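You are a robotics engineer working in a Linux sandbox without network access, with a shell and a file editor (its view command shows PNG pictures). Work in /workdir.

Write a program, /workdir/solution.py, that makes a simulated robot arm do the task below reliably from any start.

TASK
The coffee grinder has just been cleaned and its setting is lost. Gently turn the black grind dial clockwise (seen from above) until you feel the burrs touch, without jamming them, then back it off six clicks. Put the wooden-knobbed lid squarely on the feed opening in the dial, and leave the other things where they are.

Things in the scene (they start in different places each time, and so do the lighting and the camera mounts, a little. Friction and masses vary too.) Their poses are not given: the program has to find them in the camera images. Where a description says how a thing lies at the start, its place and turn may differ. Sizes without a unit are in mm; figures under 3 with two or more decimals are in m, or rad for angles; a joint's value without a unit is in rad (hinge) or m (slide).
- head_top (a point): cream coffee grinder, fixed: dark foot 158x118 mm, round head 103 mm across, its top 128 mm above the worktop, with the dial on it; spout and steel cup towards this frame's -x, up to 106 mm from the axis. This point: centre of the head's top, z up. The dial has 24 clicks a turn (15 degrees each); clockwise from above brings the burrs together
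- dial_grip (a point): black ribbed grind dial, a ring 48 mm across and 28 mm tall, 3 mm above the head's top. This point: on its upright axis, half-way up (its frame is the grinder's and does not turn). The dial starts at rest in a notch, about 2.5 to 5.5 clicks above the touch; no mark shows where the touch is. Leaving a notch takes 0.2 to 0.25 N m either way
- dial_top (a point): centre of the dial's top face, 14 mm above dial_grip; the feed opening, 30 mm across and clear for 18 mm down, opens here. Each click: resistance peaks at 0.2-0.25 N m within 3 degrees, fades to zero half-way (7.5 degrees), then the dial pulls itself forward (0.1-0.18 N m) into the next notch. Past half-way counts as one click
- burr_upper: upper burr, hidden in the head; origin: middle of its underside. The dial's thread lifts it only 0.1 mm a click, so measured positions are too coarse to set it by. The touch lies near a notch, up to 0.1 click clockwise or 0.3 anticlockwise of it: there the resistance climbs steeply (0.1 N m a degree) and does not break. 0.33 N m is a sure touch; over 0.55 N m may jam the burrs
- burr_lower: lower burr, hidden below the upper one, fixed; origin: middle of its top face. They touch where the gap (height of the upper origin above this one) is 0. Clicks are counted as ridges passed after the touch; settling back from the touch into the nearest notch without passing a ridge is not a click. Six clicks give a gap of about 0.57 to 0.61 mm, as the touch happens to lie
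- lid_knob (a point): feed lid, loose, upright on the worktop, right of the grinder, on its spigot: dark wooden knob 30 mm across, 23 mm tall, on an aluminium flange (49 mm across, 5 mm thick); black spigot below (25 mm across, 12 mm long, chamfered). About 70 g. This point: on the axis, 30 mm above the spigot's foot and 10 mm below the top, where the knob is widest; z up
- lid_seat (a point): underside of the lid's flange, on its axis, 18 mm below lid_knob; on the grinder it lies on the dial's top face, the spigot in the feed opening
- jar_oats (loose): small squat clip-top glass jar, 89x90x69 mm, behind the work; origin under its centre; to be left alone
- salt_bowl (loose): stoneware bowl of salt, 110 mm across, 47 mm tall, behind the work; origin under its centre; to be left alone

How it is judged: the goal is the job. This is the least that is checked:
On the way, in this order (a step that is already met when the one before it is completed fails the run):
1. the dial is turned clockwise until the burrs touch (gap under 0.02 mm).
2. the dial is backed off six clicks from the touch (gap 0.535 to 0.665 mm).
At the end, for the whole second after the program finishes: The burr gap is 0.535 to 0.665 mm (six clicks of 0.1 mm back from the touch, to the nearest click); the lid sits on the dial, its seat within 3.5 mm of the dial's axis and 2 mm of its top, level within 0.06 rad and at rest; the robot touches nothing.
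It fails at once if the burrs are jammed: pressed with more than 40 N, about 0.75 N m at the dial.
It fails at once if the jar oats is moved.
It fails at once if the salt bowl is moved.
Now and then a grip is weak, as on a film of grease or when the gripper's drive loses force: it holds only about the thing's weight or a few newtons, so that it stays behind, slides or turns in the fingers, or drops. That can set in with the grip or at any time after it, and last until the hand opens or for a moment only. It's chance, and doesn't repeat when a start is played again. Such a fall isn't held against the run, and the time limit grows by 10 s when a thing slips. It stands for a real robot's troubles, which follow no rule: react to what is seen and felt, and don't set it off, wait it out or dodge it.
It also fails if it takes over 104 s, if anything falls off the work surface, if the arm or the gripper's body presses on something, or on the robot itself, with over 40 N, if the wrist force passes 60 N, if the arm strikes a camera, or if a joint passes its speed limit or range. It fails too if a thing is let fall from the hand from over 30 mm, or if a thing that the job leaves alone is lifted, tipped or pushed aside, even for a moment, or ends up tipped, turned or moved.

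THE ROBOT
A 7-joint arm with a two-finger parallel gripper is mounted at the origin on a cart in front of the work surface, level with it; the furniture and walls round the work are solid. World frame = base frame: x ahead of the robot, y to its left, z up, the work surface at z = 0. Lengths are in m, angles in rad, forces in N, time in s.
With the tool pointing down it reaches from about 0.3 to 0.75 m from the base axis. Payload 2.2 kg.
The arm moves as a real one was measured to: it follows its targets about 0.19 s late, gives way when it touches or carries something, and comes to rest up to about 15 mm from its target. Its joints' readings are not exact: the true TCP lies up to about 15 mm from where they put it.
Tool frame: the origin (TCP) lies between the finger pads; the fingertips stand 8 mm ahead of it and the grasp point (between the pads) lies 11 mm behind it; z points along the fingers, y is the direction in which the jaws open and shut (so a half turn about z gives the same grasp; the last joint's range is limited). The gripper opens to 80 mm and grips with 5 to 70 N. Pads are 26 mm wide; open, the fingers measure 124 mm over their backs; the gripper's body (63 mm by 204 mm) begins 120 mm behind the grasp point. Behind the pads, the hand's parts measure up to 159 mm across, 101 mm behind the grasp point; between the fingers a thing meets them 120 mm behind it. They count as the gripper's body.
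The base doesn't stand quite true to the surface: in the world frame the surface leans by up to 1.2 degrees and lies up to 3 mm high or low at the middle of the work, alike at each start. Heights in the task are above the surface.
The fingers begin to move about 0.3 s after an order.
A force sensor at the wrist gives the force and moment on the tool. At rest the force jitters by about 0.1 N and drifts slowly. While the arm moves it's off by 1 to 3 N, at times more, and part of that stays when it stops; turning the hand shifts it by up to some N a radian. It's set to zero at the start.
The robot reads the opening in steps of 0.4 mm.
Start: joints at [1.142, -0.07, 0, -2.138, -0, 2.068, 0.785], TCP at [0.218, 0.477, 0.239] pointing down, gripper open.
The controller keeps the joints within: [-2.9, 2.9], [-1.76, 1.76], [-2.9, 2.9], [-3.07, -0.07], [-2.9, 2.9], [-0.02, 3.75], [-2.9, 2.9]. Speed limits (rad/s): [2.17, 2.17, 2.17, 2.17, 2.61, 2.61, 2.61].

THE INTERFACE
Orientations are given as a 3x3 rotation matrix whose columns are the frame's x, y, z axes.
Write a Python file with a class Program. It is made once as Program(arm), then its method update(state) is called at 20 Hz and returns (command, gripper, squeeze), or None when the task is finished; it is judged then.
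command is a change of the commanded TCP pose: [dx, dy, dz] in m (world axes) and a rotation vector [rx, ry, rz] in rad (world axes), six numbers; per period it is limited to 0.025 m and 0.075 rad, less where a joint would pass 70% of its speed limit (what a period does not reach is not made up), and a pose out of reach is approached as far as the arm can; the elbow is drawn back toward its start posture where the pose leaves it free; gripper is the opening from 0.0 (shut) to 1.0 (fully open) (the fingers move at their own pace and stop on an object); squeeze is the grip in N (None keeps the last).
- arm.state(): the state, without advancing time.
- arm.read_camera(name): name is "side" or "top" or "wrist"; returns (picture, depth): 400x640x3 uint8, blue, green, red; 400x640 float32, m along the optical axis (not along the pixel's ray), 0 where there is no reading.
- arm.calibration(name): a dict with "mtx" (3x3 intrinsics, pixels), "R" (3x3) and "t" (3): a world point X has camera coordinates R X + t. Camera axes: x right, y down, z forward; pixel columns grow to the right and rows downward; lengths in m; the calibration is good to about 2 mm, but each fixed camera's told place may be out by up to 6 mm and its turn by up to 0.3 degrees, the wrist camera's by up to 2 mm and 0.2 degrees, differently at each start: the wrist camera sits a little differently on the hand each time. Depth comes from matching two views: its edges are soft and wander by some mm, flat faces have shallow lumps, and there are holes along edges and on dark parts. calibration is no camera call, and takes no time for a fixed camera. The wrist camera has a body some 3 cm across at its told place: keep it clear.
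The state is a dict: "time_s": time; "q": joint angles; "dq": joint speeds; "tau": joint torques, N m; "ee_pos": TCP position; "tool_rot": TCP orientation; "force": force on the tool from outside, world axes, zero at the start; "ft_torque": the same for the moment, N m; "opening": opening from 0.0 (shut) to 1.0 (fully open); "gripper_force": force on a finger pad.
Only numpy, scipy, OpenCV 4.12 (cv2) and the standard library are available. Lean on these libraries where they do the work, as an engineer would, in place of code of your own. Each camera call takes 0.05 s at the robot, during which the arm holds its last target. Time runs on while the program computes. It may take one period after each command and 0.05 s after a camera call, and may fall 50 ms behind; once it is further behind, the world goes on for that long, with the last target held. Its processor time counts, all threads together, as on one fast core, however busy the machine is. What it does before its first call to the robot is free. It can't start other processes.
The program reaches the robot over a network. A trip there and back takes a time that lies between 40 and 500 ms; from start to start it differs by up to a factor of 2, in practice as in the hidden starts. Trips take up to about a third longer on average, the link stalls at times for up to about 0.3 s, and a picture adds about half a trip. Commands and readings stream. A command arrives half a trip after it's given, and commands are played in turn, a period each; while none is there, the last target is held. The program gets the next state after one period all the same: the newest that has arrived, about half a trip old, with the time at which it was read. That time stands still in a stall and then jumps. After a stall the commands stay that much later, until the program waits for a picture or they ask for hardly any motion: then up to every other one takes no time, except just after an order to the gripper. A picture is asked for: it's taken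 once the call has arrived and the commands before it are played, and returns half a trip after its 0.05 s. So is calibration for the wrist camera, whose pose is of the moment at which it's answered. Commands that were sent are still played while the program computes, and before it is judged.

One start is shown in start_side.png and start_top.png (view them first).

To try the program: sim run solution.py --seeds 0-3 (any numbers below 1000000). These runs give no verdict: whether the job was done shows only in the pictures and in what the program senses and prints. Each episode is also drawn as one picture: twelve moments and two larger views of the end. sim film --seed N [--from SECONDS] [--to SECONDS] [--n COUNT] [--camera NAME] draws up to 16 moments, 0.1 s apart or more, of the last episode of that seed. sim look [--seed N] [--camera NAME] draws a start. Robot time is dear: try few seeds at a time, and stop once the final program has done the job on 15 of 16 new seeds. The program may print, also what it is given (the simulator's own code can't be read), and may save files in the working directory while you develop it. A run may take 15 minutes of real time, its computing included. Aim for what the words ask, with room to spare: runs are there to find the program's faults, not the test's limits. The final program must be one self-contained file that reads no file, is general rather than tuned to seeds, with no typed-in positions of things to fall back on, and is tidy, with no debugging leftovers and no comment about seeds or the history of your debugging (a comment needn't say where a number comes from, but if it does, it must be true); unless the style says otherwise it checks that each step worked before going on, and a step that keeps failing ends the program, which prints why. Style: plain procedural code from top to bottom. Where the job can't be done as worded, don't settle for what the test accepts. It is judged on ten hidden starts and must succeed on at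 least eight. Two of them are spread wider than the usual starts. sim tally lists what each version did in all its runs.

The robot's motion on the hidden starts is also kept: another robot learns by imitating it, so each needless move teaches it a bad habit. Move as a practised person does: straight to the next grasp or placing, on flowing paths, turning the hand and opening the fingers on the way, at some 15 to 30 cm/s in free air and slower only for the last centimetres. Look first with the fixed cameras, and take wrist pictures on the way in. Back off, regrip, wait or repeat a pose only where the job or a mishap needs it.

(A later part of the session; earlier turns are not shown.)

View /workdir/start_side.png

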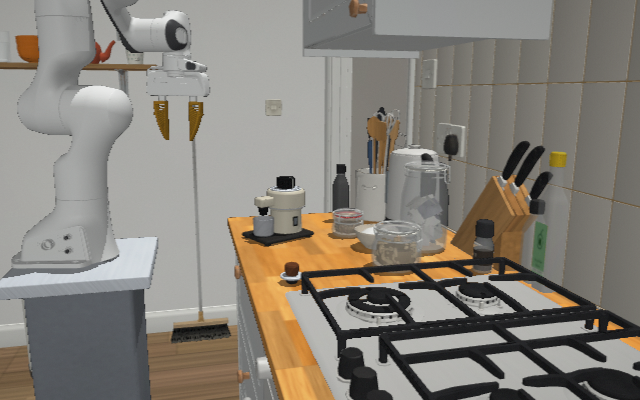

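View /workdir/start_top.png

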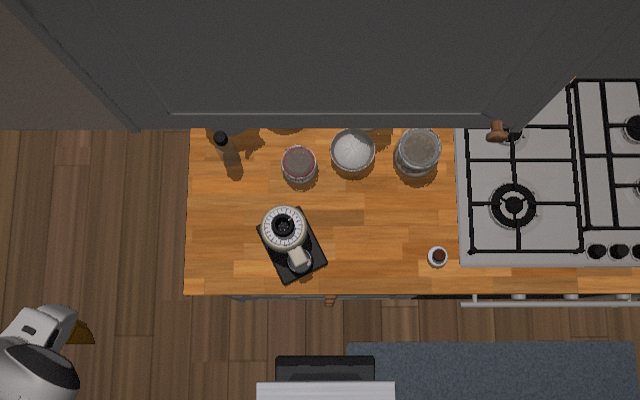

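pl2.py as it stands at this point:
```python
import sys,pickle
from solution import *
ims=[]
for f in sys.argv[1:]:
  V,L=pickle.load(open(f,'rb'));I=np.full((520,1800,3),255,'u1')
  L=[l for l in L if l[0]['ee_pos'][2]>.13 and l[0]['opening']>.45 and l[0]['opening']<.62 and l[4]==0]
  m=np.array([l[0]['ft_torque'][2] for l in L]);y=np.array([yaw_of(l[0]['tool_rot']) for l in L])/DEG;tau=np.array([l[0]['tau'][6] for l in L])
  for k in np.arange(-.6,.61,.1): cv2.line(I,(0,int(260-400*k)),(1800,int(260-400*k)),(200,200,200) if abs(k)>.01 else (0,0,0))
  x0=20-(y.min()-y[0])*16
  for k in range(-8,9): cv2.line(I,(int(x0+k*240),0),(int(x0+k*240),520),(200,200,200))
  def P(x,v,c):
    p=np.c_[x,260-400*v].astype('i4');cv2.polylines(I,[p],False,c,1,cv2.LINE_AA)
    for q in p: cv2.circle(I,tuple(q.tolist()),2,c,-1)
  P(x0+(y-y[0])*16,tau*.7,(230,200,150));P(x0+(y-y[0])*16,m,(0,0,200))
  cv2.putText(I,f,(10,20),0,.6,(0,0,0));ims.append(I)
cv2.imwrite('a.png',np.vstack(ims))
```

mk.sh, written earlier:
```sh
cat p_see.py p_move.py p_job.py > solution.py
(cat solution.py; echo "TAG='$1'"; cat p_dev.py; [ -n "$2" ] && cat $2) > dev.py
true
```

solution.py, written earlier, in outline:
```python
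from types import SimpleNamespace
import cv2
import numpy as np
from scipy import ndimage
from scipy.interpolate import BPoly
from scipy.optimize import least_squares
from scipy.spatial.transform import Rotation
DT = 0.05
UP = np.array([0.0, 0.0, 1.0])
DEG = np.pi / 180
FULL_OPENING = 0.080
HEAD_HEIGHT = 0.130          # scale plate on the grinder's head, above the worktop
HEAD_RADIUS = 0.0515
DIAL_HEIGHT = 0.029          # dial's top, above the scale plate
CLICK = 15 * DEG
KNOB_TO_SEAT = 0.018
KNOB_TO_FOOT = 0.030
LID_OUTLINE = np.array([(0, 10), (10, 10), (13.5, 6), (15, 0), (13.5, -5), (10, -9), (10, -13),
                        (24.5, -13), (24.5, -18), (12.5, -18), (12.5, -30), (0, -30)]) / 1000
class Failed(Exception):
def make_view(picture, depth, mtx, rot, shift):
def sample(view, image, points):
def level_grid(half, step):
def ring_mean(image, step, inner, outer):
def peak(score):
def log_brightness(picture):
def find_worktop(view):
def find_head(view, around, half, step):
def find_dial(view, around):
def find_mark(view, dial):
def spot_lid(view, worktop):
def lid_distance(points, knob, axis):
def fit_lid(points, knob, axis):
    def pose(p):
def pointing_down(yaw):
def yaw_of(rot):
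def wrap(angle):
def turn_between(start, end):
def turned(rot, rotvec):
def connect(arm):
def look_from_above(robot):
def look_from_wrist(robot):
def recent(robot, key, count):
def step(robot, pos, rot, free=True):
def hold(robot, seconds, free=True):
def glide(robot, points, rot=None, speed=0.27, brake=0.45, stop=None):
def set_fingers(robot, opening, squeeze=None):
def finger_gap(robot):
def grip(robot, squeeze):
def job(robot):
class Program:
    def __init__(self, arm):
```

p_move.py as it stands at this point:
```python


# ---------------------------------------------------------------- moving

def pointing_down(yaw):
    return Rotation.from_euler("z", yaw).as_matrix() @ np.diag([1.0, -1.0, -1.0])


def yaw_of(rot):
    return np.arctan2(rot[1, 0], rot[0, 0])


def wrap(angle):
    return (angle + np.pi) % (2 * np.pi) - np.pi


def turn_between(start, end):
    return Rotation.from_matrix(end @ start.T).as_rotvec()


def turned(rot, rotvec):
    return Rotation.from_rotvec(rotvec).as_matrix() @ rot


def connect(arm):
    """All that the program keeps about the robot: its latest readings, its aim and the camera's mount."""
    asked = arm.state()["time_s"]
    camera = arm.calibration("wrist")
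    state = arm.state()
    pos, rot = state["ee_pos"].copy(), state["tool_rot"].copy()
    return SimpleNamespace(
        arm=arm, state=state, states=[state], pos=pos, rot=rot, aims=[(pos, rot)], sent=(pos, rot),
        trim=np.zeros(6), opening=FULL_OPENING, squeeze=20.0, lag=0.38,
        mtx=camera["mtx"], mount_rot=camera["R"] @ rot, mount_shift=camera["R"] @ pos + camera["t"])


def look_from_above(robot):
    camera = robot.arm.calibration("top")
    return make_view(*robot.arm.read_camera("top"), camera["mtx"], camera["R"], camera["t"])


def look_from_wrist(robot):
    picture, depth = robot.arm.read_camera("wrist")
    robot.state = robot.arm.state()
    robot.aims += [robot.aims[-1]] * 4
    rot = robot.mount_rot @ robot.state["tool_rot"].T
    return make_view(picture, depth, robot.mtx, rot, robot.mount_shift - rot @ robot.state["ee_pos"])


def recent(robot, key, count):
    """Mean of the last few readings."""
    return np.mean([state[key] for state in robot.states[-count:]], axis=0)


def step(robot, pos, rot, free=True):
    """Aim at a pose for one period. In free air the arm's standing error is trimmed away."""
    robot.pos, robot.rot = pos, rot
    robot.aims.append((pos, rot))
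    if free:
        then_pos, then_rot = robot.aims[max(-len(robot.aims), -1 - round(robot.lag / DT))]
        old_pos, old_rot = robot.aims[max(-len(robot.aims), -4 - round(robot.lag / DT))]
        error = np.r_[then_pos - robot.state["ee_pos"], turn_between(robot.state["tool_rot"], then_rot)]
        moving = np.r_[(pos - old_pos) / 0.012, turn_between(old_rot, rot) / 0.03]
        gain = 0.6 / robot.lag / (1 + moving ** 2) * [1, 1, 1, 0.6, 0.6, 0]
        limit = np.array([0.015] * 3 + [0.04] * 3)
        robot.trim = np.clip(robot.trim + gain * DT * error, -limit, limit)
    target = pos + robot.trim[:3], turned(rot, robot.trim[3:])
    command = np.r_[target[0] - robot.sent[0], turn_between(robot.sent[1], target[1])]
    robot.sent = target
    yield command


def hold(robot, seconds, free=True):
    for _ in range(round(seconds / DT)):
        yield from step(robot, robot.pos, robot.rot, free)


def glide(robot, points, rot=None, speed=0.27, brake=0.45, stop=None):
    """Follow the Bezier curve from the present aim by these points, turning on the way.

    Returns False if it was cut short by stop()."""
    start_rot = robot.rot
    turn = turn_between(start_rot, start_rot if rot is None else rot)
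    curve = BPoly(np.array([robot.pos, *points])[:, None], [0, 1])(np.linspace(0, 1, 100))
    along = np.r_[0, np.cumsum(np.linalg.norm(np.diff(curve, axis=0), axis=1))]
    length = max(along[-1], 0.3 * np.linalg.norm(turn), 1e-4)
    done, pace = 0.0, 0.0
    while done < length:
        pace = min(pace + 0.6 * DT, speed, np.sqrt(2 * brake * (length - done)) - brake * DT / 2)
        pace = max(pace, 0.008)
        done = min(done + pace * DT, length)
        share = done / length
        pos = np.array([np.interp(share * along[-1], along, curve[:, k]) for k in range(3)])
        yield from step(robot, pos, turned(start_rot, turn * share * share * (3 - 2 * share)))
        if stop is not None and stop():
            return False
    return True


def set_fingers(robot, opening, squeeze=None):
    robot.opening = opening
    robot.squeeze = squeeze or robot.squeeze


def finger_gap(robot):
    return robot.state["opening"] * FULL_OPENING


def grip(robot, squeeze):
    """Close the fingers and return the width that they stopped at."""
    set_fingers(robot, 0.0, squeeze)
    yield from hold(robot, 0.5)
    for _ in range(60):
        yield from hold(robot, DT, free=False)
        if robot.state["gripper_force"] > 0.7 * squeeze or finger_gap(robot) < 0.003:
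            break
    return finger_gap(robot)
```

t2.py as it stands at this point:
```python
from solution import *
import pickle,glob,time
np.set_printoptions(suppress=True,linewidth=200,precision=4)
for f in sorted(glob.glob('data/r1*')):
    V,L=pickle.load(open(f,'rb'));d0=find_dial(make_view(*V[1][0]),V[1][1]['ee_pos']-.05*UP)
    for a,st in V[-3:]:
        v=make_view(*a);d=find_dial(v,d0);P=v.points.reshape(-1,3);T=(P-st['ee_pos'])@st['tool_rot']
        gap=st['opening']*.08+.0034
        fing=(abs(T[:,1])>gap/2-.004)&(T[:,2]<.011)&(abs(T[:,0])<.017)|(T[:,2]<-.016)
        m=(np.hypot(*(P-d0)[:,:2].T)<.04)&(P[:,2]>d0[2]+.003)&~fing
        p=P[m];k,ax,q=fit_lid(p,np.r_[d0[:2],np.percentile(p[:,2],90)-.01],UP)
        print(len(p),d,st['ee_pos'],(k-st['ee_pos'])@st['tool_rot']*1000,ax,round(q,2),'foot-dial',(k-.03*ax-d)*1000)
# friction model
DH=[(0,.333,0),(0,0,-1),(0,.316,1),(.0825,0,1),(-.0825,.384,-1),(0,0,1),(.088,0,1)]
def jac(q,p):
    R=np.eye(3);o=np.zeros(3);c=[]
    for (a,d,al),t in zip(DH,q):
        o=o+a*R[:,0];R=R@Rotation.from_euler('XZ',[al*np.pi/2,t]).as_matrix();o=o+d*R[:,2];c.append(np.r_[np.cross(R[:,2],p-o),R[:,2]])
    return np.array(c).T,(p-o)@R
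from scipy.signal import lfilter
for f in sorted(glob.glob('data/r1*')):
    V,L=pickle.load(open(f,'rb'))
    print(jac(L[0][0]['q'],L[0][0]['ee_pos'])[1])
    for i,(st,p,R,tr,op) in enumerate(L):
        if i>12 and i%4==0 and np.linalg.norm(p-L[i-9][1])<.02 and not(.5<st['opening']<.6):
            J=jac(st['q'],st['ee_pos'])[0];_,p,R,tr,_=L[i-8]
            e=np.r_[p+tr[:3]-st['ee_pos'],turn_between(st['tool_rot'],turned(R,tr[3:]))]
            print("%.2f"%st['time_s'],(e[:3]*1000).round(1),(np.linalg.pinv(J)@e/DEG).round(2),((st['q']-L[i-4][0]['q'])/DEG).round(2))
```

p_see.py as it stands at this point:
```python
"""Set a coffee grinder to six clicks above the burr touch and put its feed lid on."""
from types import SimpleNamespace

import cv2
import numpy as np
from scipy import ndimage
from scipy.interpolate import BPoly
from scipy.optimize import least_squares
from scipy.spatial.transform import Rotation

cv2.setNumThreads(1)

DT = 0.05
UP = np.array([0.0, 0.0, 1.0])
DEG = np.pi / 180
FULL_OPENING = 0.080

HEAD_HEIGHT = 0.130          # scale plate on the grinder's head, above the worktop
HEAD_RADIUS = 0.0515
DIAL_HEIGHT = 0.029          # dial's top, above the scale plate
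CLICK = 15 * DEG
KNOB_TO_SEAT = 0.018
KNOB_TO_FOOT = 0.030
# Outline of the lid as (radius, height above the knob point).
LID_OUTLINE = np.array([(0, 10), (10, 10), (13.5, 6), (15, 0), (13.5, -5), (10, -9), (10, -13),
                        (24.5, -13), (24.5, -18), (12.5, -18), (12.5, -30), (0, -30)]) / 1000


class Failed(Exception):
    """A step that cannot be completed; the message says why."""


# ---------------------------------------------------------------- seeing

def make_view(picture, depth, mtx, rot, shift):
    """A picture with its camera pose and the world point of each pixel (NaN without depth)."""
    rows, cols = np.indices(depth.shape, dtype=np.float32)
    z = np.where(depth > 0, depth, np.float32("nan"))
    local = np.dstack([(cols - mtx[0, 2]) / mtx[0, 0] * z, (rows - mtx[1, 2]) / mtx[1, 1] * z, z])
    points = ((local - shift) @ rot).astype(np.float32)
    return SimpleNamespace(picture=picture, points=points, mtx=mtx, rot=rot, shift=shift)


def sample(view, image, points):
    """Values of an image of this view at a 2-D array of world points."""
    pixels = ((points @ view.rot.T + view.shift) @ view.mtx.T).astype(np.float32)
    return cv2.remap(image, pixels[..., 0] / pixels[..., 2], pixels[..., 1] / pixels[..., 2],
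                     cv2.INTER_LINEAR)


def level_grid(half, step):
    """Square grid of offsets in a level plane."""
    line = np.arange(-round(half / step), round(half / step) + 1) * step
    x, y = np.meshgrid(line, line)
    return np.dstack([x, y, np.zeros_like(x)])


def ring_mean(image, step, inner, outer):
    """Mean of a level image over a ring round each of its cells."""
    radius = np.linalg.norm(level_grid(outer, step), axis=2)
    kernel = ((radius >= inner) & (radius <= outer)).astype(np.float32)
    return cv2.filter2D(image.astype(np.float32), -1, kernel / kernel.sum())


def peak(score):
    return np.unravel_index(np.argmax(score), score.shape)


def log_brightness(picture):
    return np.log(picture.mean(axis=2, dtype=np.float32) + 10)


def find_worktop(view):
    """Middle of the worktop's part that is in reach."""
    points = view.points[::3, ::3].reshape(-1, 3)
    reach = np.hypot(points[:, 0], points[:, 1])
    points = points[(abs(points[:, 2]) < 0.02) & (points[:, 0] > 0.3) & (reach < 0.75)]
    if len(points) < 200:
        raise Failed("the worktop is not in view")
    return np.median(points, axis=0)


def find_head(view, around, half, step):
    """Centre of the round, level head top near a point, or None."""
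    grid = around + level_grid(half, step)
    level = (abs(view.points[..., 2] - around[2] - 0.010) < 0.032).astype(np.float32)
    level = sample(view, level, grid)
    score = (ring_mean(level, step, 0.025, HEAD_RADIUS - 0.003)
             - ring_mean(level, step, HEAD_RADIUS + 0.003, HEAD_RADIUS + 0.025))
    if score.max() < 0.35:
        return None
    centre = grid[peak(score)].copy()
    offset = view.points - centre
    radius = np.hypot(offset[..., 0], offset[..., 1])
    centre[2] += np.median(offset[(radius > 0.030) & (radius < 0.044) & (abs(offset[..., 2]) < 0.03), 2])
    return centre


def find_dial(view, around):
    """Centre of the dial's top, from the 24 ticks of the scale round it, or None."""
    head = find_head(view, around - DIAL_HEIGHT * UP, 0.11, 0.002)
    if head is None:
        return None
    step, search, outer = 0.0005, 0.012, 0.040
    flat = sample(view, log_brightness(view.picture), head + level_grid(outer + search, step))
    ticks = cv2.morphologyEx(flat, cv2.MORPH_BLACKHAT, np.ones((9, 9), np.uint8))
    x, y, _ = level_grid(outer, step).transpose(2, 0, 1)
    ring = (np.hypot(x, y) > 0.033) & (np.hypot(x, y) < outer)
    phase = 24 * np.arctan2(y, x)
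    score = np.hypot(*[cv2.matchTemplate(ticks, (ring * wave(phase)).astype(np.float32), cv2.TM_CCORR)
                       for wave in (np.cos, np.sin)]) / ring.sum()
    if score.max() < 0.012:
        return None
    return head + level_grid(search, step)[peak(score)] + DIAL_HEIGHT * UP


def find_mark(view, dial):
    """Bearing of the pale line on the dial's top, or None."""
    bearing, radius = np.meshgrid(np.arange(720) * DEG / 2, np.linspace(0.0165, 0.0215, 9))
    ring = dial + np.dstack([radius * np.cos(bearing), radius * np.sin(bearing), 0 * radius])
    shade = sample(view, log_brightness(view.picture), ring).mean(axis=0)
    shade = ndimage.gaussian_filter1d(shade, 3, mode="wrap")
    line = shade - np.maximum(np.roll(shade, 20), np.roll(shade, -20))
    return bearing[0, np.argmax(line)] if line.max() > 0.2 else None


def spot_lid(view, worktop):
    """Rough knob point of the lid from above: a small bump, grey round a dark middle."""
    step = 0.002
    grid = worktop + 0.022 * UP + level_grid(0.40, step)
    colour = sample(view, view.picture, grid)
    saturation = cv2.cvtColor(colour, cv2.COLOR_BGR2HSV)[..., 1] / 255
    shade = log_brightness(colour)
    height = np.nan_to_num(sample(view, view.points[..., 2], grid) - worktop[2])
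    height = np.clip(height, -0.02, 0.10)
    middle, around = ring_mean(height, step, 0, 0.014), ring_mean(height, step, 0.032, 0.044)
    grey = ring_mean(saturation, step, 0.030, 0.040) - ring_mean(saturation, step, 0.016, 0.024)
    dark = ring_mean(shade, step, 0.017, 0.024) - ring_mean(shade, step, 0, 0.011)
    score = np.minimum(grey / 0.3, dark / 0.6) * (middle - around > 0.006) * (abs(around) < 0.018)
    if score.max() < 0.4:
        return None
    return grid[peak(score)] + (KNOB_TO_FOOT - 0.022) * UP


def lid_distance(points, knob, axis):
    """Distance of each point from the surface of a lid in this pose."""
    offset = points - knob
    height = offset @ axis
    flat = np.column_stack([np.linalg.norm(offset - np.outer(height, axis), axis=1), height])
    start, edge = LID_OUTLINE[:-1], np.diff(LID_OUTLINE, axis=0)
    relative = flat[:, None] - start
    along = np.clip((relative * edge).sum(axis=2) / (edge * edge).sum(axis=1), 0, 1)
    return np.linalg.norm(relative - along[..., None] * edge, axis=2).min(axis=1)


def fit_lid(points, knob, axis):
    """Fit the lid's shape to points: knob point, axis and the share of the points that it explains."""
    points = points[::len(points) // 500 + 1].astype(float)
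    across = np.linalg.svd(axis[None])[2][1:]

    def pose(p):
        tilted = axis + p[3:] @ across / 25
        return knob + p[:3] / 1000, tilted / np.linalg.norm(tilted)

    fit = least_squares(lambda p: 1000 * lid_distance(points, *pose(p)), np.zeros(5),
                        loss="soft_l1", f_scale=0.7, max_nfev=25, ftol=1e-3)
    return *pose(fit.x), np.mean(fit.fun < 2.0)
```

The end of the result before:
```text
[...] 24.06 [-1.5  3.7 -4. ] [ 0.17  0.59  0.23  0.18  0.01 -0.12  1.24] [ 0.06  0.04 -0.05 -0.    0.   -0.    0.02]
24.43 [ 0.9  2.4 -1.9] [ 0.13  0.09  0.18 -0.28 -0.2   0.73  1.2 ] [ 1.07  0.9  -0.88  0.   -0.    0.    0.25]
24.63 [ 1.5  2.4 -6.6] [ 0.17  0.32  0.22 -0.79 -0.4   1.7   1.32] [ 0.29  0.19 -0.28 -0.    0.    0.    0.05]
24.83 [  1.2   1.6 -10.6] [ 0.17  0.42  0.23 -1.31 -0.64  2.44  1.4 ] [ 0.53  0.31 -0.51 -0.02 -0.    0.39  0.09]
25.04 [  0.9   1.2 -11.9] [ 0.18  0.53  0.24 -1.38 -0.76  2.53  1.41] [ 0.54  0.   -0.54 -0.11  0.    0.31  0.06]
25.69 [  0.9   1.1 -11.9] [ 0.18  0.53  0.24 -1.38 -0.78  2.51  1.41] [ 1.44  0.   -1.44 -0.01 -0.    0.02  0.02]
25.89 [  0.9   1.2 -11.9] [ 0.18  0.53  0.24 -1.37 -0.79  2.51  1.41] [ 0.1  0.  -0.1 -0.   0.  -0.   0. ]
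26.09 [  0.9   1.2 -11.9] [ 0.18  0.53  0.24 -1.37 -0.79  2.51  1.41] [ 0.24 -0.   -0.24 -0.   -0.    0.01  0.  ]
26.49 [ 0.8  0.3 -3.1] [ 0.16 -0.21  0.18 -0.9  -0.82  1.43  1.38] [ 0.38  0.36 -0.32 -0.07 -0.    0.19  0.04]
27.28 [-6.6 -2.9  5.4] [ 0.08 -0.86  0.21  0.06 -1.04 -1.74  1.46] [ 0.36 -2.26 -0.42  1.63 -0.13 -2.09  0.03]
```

```bash
cd /workdir; cat > t3.py <<'E'
from solution import *
import pickle,glob
np.set_printoptions(suppress=True,linewidth=200,precision=3)
for f in sorted(glob.glob('data/r1*'))+glob.glob('data/x1*'):
    V,L=pickle.load(open(f,'rb'))
    c=np.array([yaw_of(turned(l[2],l[3][3:])) for l in L])/DEG;h=np.array([yaw_of(l[0]['tool_rot']) for l in L])/DEG
    tau=np.array([l[0]['tau'][6] for l in L]);dq=np.array([l[0]['dq'][6] for l in L])/DEG;m=np.array([l[0]['ft_torque'][2] for l in L])
    g=np.array([.5<l[0]['opening']<.6 and l[4]==0 for l in L])
    for d in range(2,8):
        A=np.c_[h-np.roll(c,d),dq,np.ones(len(h))][g];x,r=np.linalg.lstsq(A,tau[g],rcond=None)[:2];print(d,x,np.sqrt(r/g.sum()))
    mv=g&(abs(dq)>3);print('fric',np.linalg.lstsq(np.c_[m,np.sign(dq),dq,np.ones(len(h))][mv],tau[mv],rcond=None)[0])
    s=g&(abs(dq)<.3)&(abs(c-np.roll(c,12))<.05);print(np.c_[(h-c)[s],tau[s],m[s]][::4].T)
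E
python3 t3.py
```

```text
2 [ 0.132 -0.017  0.132] [0.165]
3 [ 0.197 -0.032  0.1  ] [0.149]
4 [ 0.29  -0.05   0.053] [0.124]
5 [ 0.395 -0.061  0.001] [0.091]
6 [ 0.454 -0.053 -0.029] [0.078]
7 [ 0.432 -0.027 -0.017] [0.099]
fric [ 0.985  0.341  0.001 -0.043]
[[-0.4   -0.402  0.947 -0.668]
 [-0.276 -0.393  0.394 -0.317]
 [ 0.026  0.088  0.131  0.071]]
2 [ 0.163 -0.031  0.012] [0.223]
3 [ 0.23  -0.046 -0.031] [0.192]
4 [ 0.318 -0.06  -0.089] [0.149]
5 [ 0.414 -0.068 -0.154] [0.096]
6 [ 0.468 -0.058 -0.194] [0.085]
7 [ 0.45  -0.032 -0.184] [0.135]
fric [ 1.061  0.38  -0.001 -0.012]
[[-0.264 -0.301  1.301 -0.441 -0.403]
 [-0.373 -0.384  0.428 -0.404 -0.352]
 [-0.028 -0.032  0.044  0.009 -0.01 ]]
2 [0.076 0.011 0.004] [0.185]
3 [ 0.1    0.005 -0.006] [0.178]
4 [ 0.13  -0.001 -0.02 ] [0.171]
5 [ 0.161 -0.004 -0.033] [0.167]
6 [ 0.173  0.001 -0.038] [0.173]
7 [ 0.155  0.013 -0.029] [0.187]
fric [1.049 0.316 0.004 0.006]
[[ 1.218  1.137  1.067  0.912]
 [ 0.354  0.418  0.373  0.434]
 [-0.003  0.031  0.009  0.027]]
```

```bash
cd /workdir; cat >> p_see.py <<'E'


def points_clear_of_hand(view, state):
    """The wrist view's points, without those on the fingers."""
    points = view.points[np.isfinite(view.points[..., 2])]
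    x, y, z = ((points - state["ee_pos"]) @ state["tool_rot"]).T
    fingers = (abs(x) < 0.018) & (abs(y) > state["opening"] * FULL_OPENING / 2 - 0.003) & (z < 0.012)
    return points[~fingers & (z > -0.020)]


def find_lid(points, around, floor):
    """Knob point and axis of the lid near a point and above a height, or None."""
    near = np.linalg.norm((points - around)[:, :2], axis=1) < 0.050
    points = points[near & (points[:, 2] > floor) & (points[:, 2] < around[2] + 0.035)]
    if len(points) < 300:
        return None
    top = points[points[:, 2] > np.percentile(points[:, 2], 95) - 0.006].mean(axis=0)
    knob, axis, share = fit_lid(points[np.linalg.norm(points - top, axis=1) < 0.042], top - 0.009 * UP, UP)
    return (knob, axis) if share > 0.7 else None
E
python3 - <<'E'
s=open('p_move.py').read()
a=s.index('def step(');b=s.index('def hold(')
s=s[:a]+'''def step(robot, pos, rot, trim=(1, 1, 1)):
    """Aim at a pose for one period, trimming away the arm's standing error along the given axes."""
    robot.pos, robot.rot = pos, rot
    robot.aims = robot.aims[1:] + [pos]
    error = robot.aims[-1 - LAG] - robot.state["ee_pos"]
    gain = 1.5 * np.array(trim) / (1 + ((pos - robot.aims[0]) / 0.012) ** 2)
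    robot.trim = np.clip(robot.trim + gain * DT * error, -0.015, 0.015)
    command = np.r_[pos + robot.trim - robot.sent[0], turn_between(robot.sent[1], rot)]
    robot.sent = pos + robot.trim, rot
    yield command


'''+s[b:]
s=s.replace('seconds, free=True','seconds, trim=(1, 1, 1)').replace('robot.rot, free)','robot.rot, trim)').replace('free=False','NO_TRIM')
s=s.replace('''    asked = arm.state()["time_s"]\n''','').replace('aims=[(pos, rot)], sent=(pos, rot)','aims=[pos] * (LAG + 4), sent=(pos, rot)').replace('np.zeros(6)','np.zeros(3)').replace(' lag=0.38,','')
s=s.replace("robot.aims += [robot.aims[-1]] * 4","robot.aims = robot.aims[4:] + [robot.pos] * 4")
s=s.replace("stop=None):","stop=None, trim=(1, 1, 1)):").replace("(3 - 2 * share)))","(3 - 2 * share)), trim)")
open('p_move.py','w').write(s)
s=open('p_see.py').read()
s=s.replace("FULL_OPENING = 0.080\n","FULL_OPENING = 0.080\nLAG = 8                      # periods from a command to the reading that shows it\nNO_TRIM = (0, 0, 0)\nLEVEL_TRIM = (1, 1, 0)\n").replace("np.linspace(0.0165, 0.0215, 9)","np.linspace(0.0165, 0.0205, 9)")
open('p_see.py','w').write(s)
s=open('p_job.py').read()
open('p_prog.py','w').write('\n\n'+s[s.index('class Program'):])
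E
sed -i 's/p_job.py >/p_job.py p_lid.py p_prog.py >/' mk.sh
cat > p_job.py <<'E'


# ---------------------------------------------------------------- the dial

def hand_yaw(robot):
    """Measured turn of the hand about the upright."""
    return yaw_of(robot.state["tool_rot"])


def read_dial(robot, around):
    """Centre of the dial's top and the bearing of its mark, from the wrist camera."""
    for _ in range(3):
        view = look_from_wrist(robot)
        dial = find_dial(view, around)
        mark = None if dial is None else find_mark(view, dial)
        if mark is not None:
            return dial, mark
        yield from hold(robot, 0.2, NO_TRIM)
    raise Failed("the wrist camera cannot make out the dial and its mark")


def grip_dial(robot):
    """Close on the dial; returns the moment that the sensor reads without a load."""
    for _ in range(3):
        unloaded = len(robot.states)
        if 0.040 < (yield from grip(robot, 25)) < 0.052:
            return np.median([state["ft_torque"][2] for state in robot.states[unloaded:unloaded + 12]])
        yield from let_go(robot, DIAL_OPENING)
    raise Failed("the fingers do not close on the dial")


def regrip_dial(robot):
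    """After a slip: open, swing the hand back to where it has room to turn, and grip afresh."""
    yield from let_go(robot, DIAL_OPENING)
    yaw = np.clip(yaw_of(robot.rot), -30 * DEG, 40 * DEG)
    yield from glide(robot, [robot.pos], pointing_down(yaw))
    return (yield from grip_dial(robot))


def clicks_have_ceased(trace):
    """Whether the last one and a half clicks of a (yaw, moment) trace are flat: the grip slips."""
    yaw, moment = np.array(trace).T
    last = abs(yaw - yaw[-1]) < 1.5 * CLICK
    return not last.all() and np.ptp(moment[last]) < 0.14


def turn_to_touch(robot, zero):
    """Turn clockwise until the resistance climbs and does not break. False if the grip slips.

    A stiff click can resist more than a light touch does, but gives way within a few degrees.
    The aim leads the hand by no more than the gentle limit allows, however late the readings are."""
    yaw = yaw_of(robot.rot)
    trace, last_easy = [], hand_yaw(robot)
    for _ in range(round(25 / DT)):
        hand = hand_yaw(robot)
        moment = recent(robot, "ft_torque", 2)[2] - zero
        trace.append((hand, moment))
        if moment < SURE_TOUCH:
            last_easy = hand
        if moment > GENTLE_LIMIT or last_easy - hand > CLICK_BREAKS_WITHIN:
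            return True
        if clicks_have_ceased(trace):
            return False
        if trace[0][0] - hand > 7 * CLICK:
            break
        lead = WRIST_GIVE + (GENTLE_LIMIT - 0.03 - moment) / GRIP_STIFFNESS
        yaw -= np.clip((yaw - hand + lead) / (2 * DT), 1.2 * DEG, 13 * DEG) * DT
        yield from step(robot, robot.pos, pointing_down(yaw), NO_TRIM)
    raise Failed("no touch of the burrs was felt")


def turn_dial(robot, goal):
    """Turn the hand to a yaw, click by click; stops early if the grip slips."""
    yaw, pace, trace = yaw_of(robot.rot), 0.0, []
    while abs(goal - yaw) > 1e-6:
        trace.append((hand_yaw(robot), robot.state["ft_torque"][2]))
        if clicks_have_ceased(trace):
            break
        pace = min(pace + 90 * DEG * DT, 32 * DEG, np.sqrt(2 * 50 * DEG * abs(goal - yaw)))
        yaw += np.clip(goal - yaw, -pace * DT, pace * DT)
        yield from step(robot, robot.pos, pointing_down(yaw), NO_TRIM)
    yield from hold(robot, 0.1, NO_TRIM)


def set_dial(robot, rough_dial):
    """Find the touch and back off six clicks. Returns the centre of the dial's top."""
    set_fingers(robot, 0.070)
    yield from glide(robot, [rough_dial + 0.055 * UP], pointing_down(20 * DEG))
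    yield from hold(robot, 0.2)
    dial, first_mark = yield from read_dial(robot, rough_dial)
    yield from descend(robot, dial - 0.015 * UP)
    zero = yield from grip_dial(robot)
    notch_to_hand = hand_yaw(robot) - first_mark

    for slips in range(5):
        if (yield from turn_to_touch(robot, zero)):
            break
        print("The grip slipped on the way to the touch: gripping again.")
        zero = yield from regrip_dial(robot)
    else:
        raise Failed("the grip keeps slipping on the dial")

    eased = hand_yaw(robot) + 3 * DEG
    for yaw in np.linspace(yaw_of(robot.rot), eased, 3)[1:]:
        yield from step(robot, robot.pos, pointing_down(yaw), NO_TRIM)
    _, mark = yield from read_dial(robot, dial)
    clicks_in = round(wrap(first_mark - mark) / CLICK)
    print(f"Burrs touch {clicks_in} clicks from the start.")
    if not 2 <= clicks_in <= 6:
        raise Failed("the resistance is not where the touch can be")
    goal_mark = first_mark + (6 - clicks_in) * CLICK

    for _ in range(5):
        # The hand's own angle is finer than the mark's, as long as the two agree.
        if abs(wrap(hand_yaw(robot) - mark - notch_to_hand)) > 5 * DEG:
            notch_to_hand = hand_yaw(robot) - mark
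        to_go = wrap(goal_mark + notch_to_hand - hand_yaw(robot))
        yield from turn_dial(robot, hand_yaw(robot) + to_go + np.sign(to_go) * 1.2 * DEG)
        yield from let_go(robot, DIAL_OPENING, wait_for=0.0)
        _, mark = yield from read_dial(robot, dial)
        off = wrap(mark - goal_mark)
        if abs(off) < 0.33 * CLICK:
            print(f"Dial backed off {6 + off / CLICK:.1f} clicks.")
            return dial
        print(f"The dial is {off / CLICK:+.1f} clicks off: gripping again.")
        yield from regrip_dial(robot)
    raise Failed("the dial cannot be brought to six clicks")
E
cat >> p_move.py <<'E'


def let_go(robot, opening, wait_for=0.008):
    """Open the fingers and wait until they have parted by the given amount."""
    parted = min(finger_gap(robot) + wait_for, opening - 0.002)
    set_fingers(robot, opening)
    yield from hold(robot, 0.3, NO_TRIM)
    for _ in range(40):
        if finger_gap(robot) >= parted - 0.0005:
            return
        yield from hold(robot, DT, NO_TRIM)
    raise Failed("the fingers do not open")


def descend(robot, goal):
    """Come down on a grasp, lining up above it first."""
    above = np.r_[goal[:2], robot.pos[2] - 0.005]
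    yield from glide(robot, [above, above, goal], speed=0.15, brake=0.18)
E
cat > p_lid.py <<'E'


# ---------------------------------------------------------------- the lid

def cross_over(robot, goal, height, rot, stop=None):
    """Rise, pass over at a height and come down on the goal in one sweep."""
    up, over = np.r_[robot.pos[:2], height], np.r_[goal[:2], height]
    return (yield from glide(robot, [up, 0.9 * up + 0.1 * over, over, goal], rot, stop=stop))


def pick_lid(robot, lid, dial):
    yield from cross_over(robot, lid + 0.05 * UP, dial[2] + 0.05, pointing_down(np.clip(yaw_of(robot.rot), -30 * DEG, 30 * DEG)))
    yield from hold(robot, 0.2)
    points = points_clear_of_hand(look_from_wrist(robot), robot.state)
    floor = np.percentile(points[np.linalg.norm((points - lid)[:, :2], axis=1) < 0.06, 2], 30)
    knob, axis = find_lid(points, lid, floor + 0.008)
    print("lid", knob - lid, axis)
    yield from descend(robot, knob)
    print((yield from grip(robot, 20)), robot.state["ee_pos"] - knob)


def seat_lid(robot, dial):
    yield from cross_over(robot, dial + 0.050 * UP, dial[2] + 0.065, None)
    yield from hold(robot, 0.2)
    view = look_from_wrist(robot)
    dial = find_dial(view, dial)
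    knob, axis = find_lid(points_clear_of_hand(view, robot.state), robot.state["ee_pos"], dial[2] + 0.006)
    seated = dial + KNOB_TO_SEAT * UP + robot.state["ee_pos"] - knob
    print("in hand", knob - robot.state["ee_pos"], axis, seated)
    free = recent(robot, "force", 4)[2]
    pressed = lambda: recent(robot, "force", 2)[2] - free > 3
    above = np.r_[seated[:2], robot.pos[2] - 0.002]
    yield from glide(robot, [above, above, seated - 0.010 * UP], speed=0.028, stop=pressed, trim=LEVEL_TRIM)
    for _ in range(10):
        if pressed():
            break
        yield from hold(robot, DT, NO_TRIM)
    print("down", robot.state["time_s"], robot.state["ee_pos"] - seated, robot.state["force"][2] - free)
    robot.pos = robot.pos + UP * max(0, robot.state["ee_pos"][2] - robot.pos[2] - 0.003)
    yield from let_go(robot, 0.056)
    yield from glide(robot, [robot.pos + 0.045 * UP])
    yield from hold(robot, 0.2)
    view = look_from_wrist(robot)
    dial = find_dial(view, dial)
    knob, axis = find_lid(points_clear_of_hand(view, robot.state), dial + 0.02 * UP, dial[2] + 0.003)
    print("end", knob - dial - KNOB_TO_SEAT * UP, axis)


def job(robot):
    view = look_from_above(robot)
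    worktop = find_worktop(view)
    rough_dial = find_head(view, worktop + HEAD_HEIGHT * UP, 0.4, 0.004) + DIAL_HEIGHT * UP
    lid = spot_lid(view, worktop)
    dial = yield from set_dial(robot, rough_dial)
    yield from let_go(robot, DIAL_OPENING)
    yield from pick_lid(robot, lid + dial - rough_dial, dial)
    yield from seat_lid(robot, dial)
E
python3 - <<'E'
s=open('p_see.py').read()
s=s.replace("CLICK = 15 * DEG\n","""DIAL_OPENING = 0.062
CLICK = 15 * DEG
SURE_TOUCH = 0.33            # N m
GENTLE_LIMIT = 0.53          # N m
CLICK_BREAKS_WITHIN = 3.2 * DEG
GRIP_STIFFNESS = 0.14 / DEG  # N m per rad, between hand and dial
WRIST_GIVE = 2.2 * DEG       # of the last joint, at the gentle limit
""")
open('p_see.py','w').write(s)
E
sh mk.sh r2; sim run dev.py --seeds 0-3; python3 pl2.py data/r2*
```

View /workdir/a.png

```text
seed 0: ran (34.31 s, 0.66 s of it while the program computed)
  peaks (forces smoothed over 0.04 s; joint_speed as a share of its limit): {'wrist_N': 6.79, 'joint_speed': 0.3}
  printed:
    Burrs touch 5 clicks from the start.
    Dial backed off 6.0 clicks.
    lid [-0.0045 -0.0023 -0.0002] [0.0311 0.0235 0.9992]
    0.026617639751552794 [-0.0004 -0.     -0.0037]
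    in hand [-0.0001  0.0004  0.0036] [-0.0102  0.0099  0.9999] [0.5057 0.1318 0.18  ]
    down 30.85 [-0.0011  0.0007 -0.0001] 8.448729442138482
    end [0.0022 0.0013 0.0001] [0.0094 0.0127 0.9999]
    saved data/r2_56542.pkl
seed 1: ran (30.13 s, 0.44 s of it while the program computed)
  peaks (forces smoothed over 0.04 s; joint_speed as a share of its limit): {'wrist_N': 7.51, 'joint_speed': 0.27}
  printed:
    Burrs touch 4 clicks from the start.
    Dial backed off 6.0 clicks.
    lid [-0.0061 -0.0122  0.0017] [0.0196 0.054  0.9984]
    0.026617639751552794 [0.0002 0.0013 0.0009]
    in hand [-0.0026  0.0001 -0.0012] [-0.0537  0.0825  0.9951] [0.5173 0.1551 0.1847]
    down 26.975 [-0.0009 -0.      0.001 ] 7.166394371217544
    end [ 0.0013 -0.0002 -0.0001] [0.0048 0.0062 1.    ]
    saved data/r2_53159.pkl
seed 2: ran (28.75 s, 0.9 s of it while the program computed)
  peaks (forces smoothed over 0.04 s; joint_speed as a share of its limit): {'wrist_N': 6.02, 'joint_speed': 0.27}
  printed:
    Burrs touch 4 clicks from the start.
    Dial backed off 6.2 clicks.
    lid [-0.008  -0.0049 -0.0027] [0.0169 0.0327 0.9993]
    0.026617639751552794 [0.0005 0.0008 0.001 ]
    in hand [-0.0019 -0.0007 -0.0012] [-0.0138  0.0256  0.9996] [0.5124 0.0615 0.1845]
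    down 25.7667 [ 0.0002  0.0015 -0.0002] 6.102182921313295
    end [ 0.0034  0.0021 -0.    ] [-0.0041  0.0198  0.9998]
    saved data/r2_54960.pkl
seed 3: ran (32.03 s, 0.86 s of it while the program computed)
  peaks (forces smoothed over 0.04 s; joint_speed as a share of its limit): {'wrist_N': 7.88, 'joint_speed': 0.25}
  printed:
    Burrs touch 4 clicks from the start.
    Dial backed off 6.0 clicks.
    lid [-0.0075 -0.0093 -0.    ] [-0.0052  0.029   0.9996]
    0.026617639751552794 [ 0.0022  0.0013 -0.0003]
    in hand [-0.0056 -0.0025 -0.0006] [ 0.0055 -0.0493  0.9988] [0.525  0.1594 0.184 ]
    down 28.7333 [-0.0002  0.0002  0.0013] 2.4939722063318057
    end [ 0.0025  0.001  -0.0003] [-0.0034 -0.0074  1.    ]
    saved data/r2_54663.pkl
seed 0 drawn, picture: /workdir/pics/film_15_0.png
seed 1 drawn, picture: /workdir/pics/film_15_1.png
seed 2 drawn, picture: /workdir/pics/film_15_2.png
seed 3 drawn, picture: /workdir/pics/film_15_3.png
4 run
```

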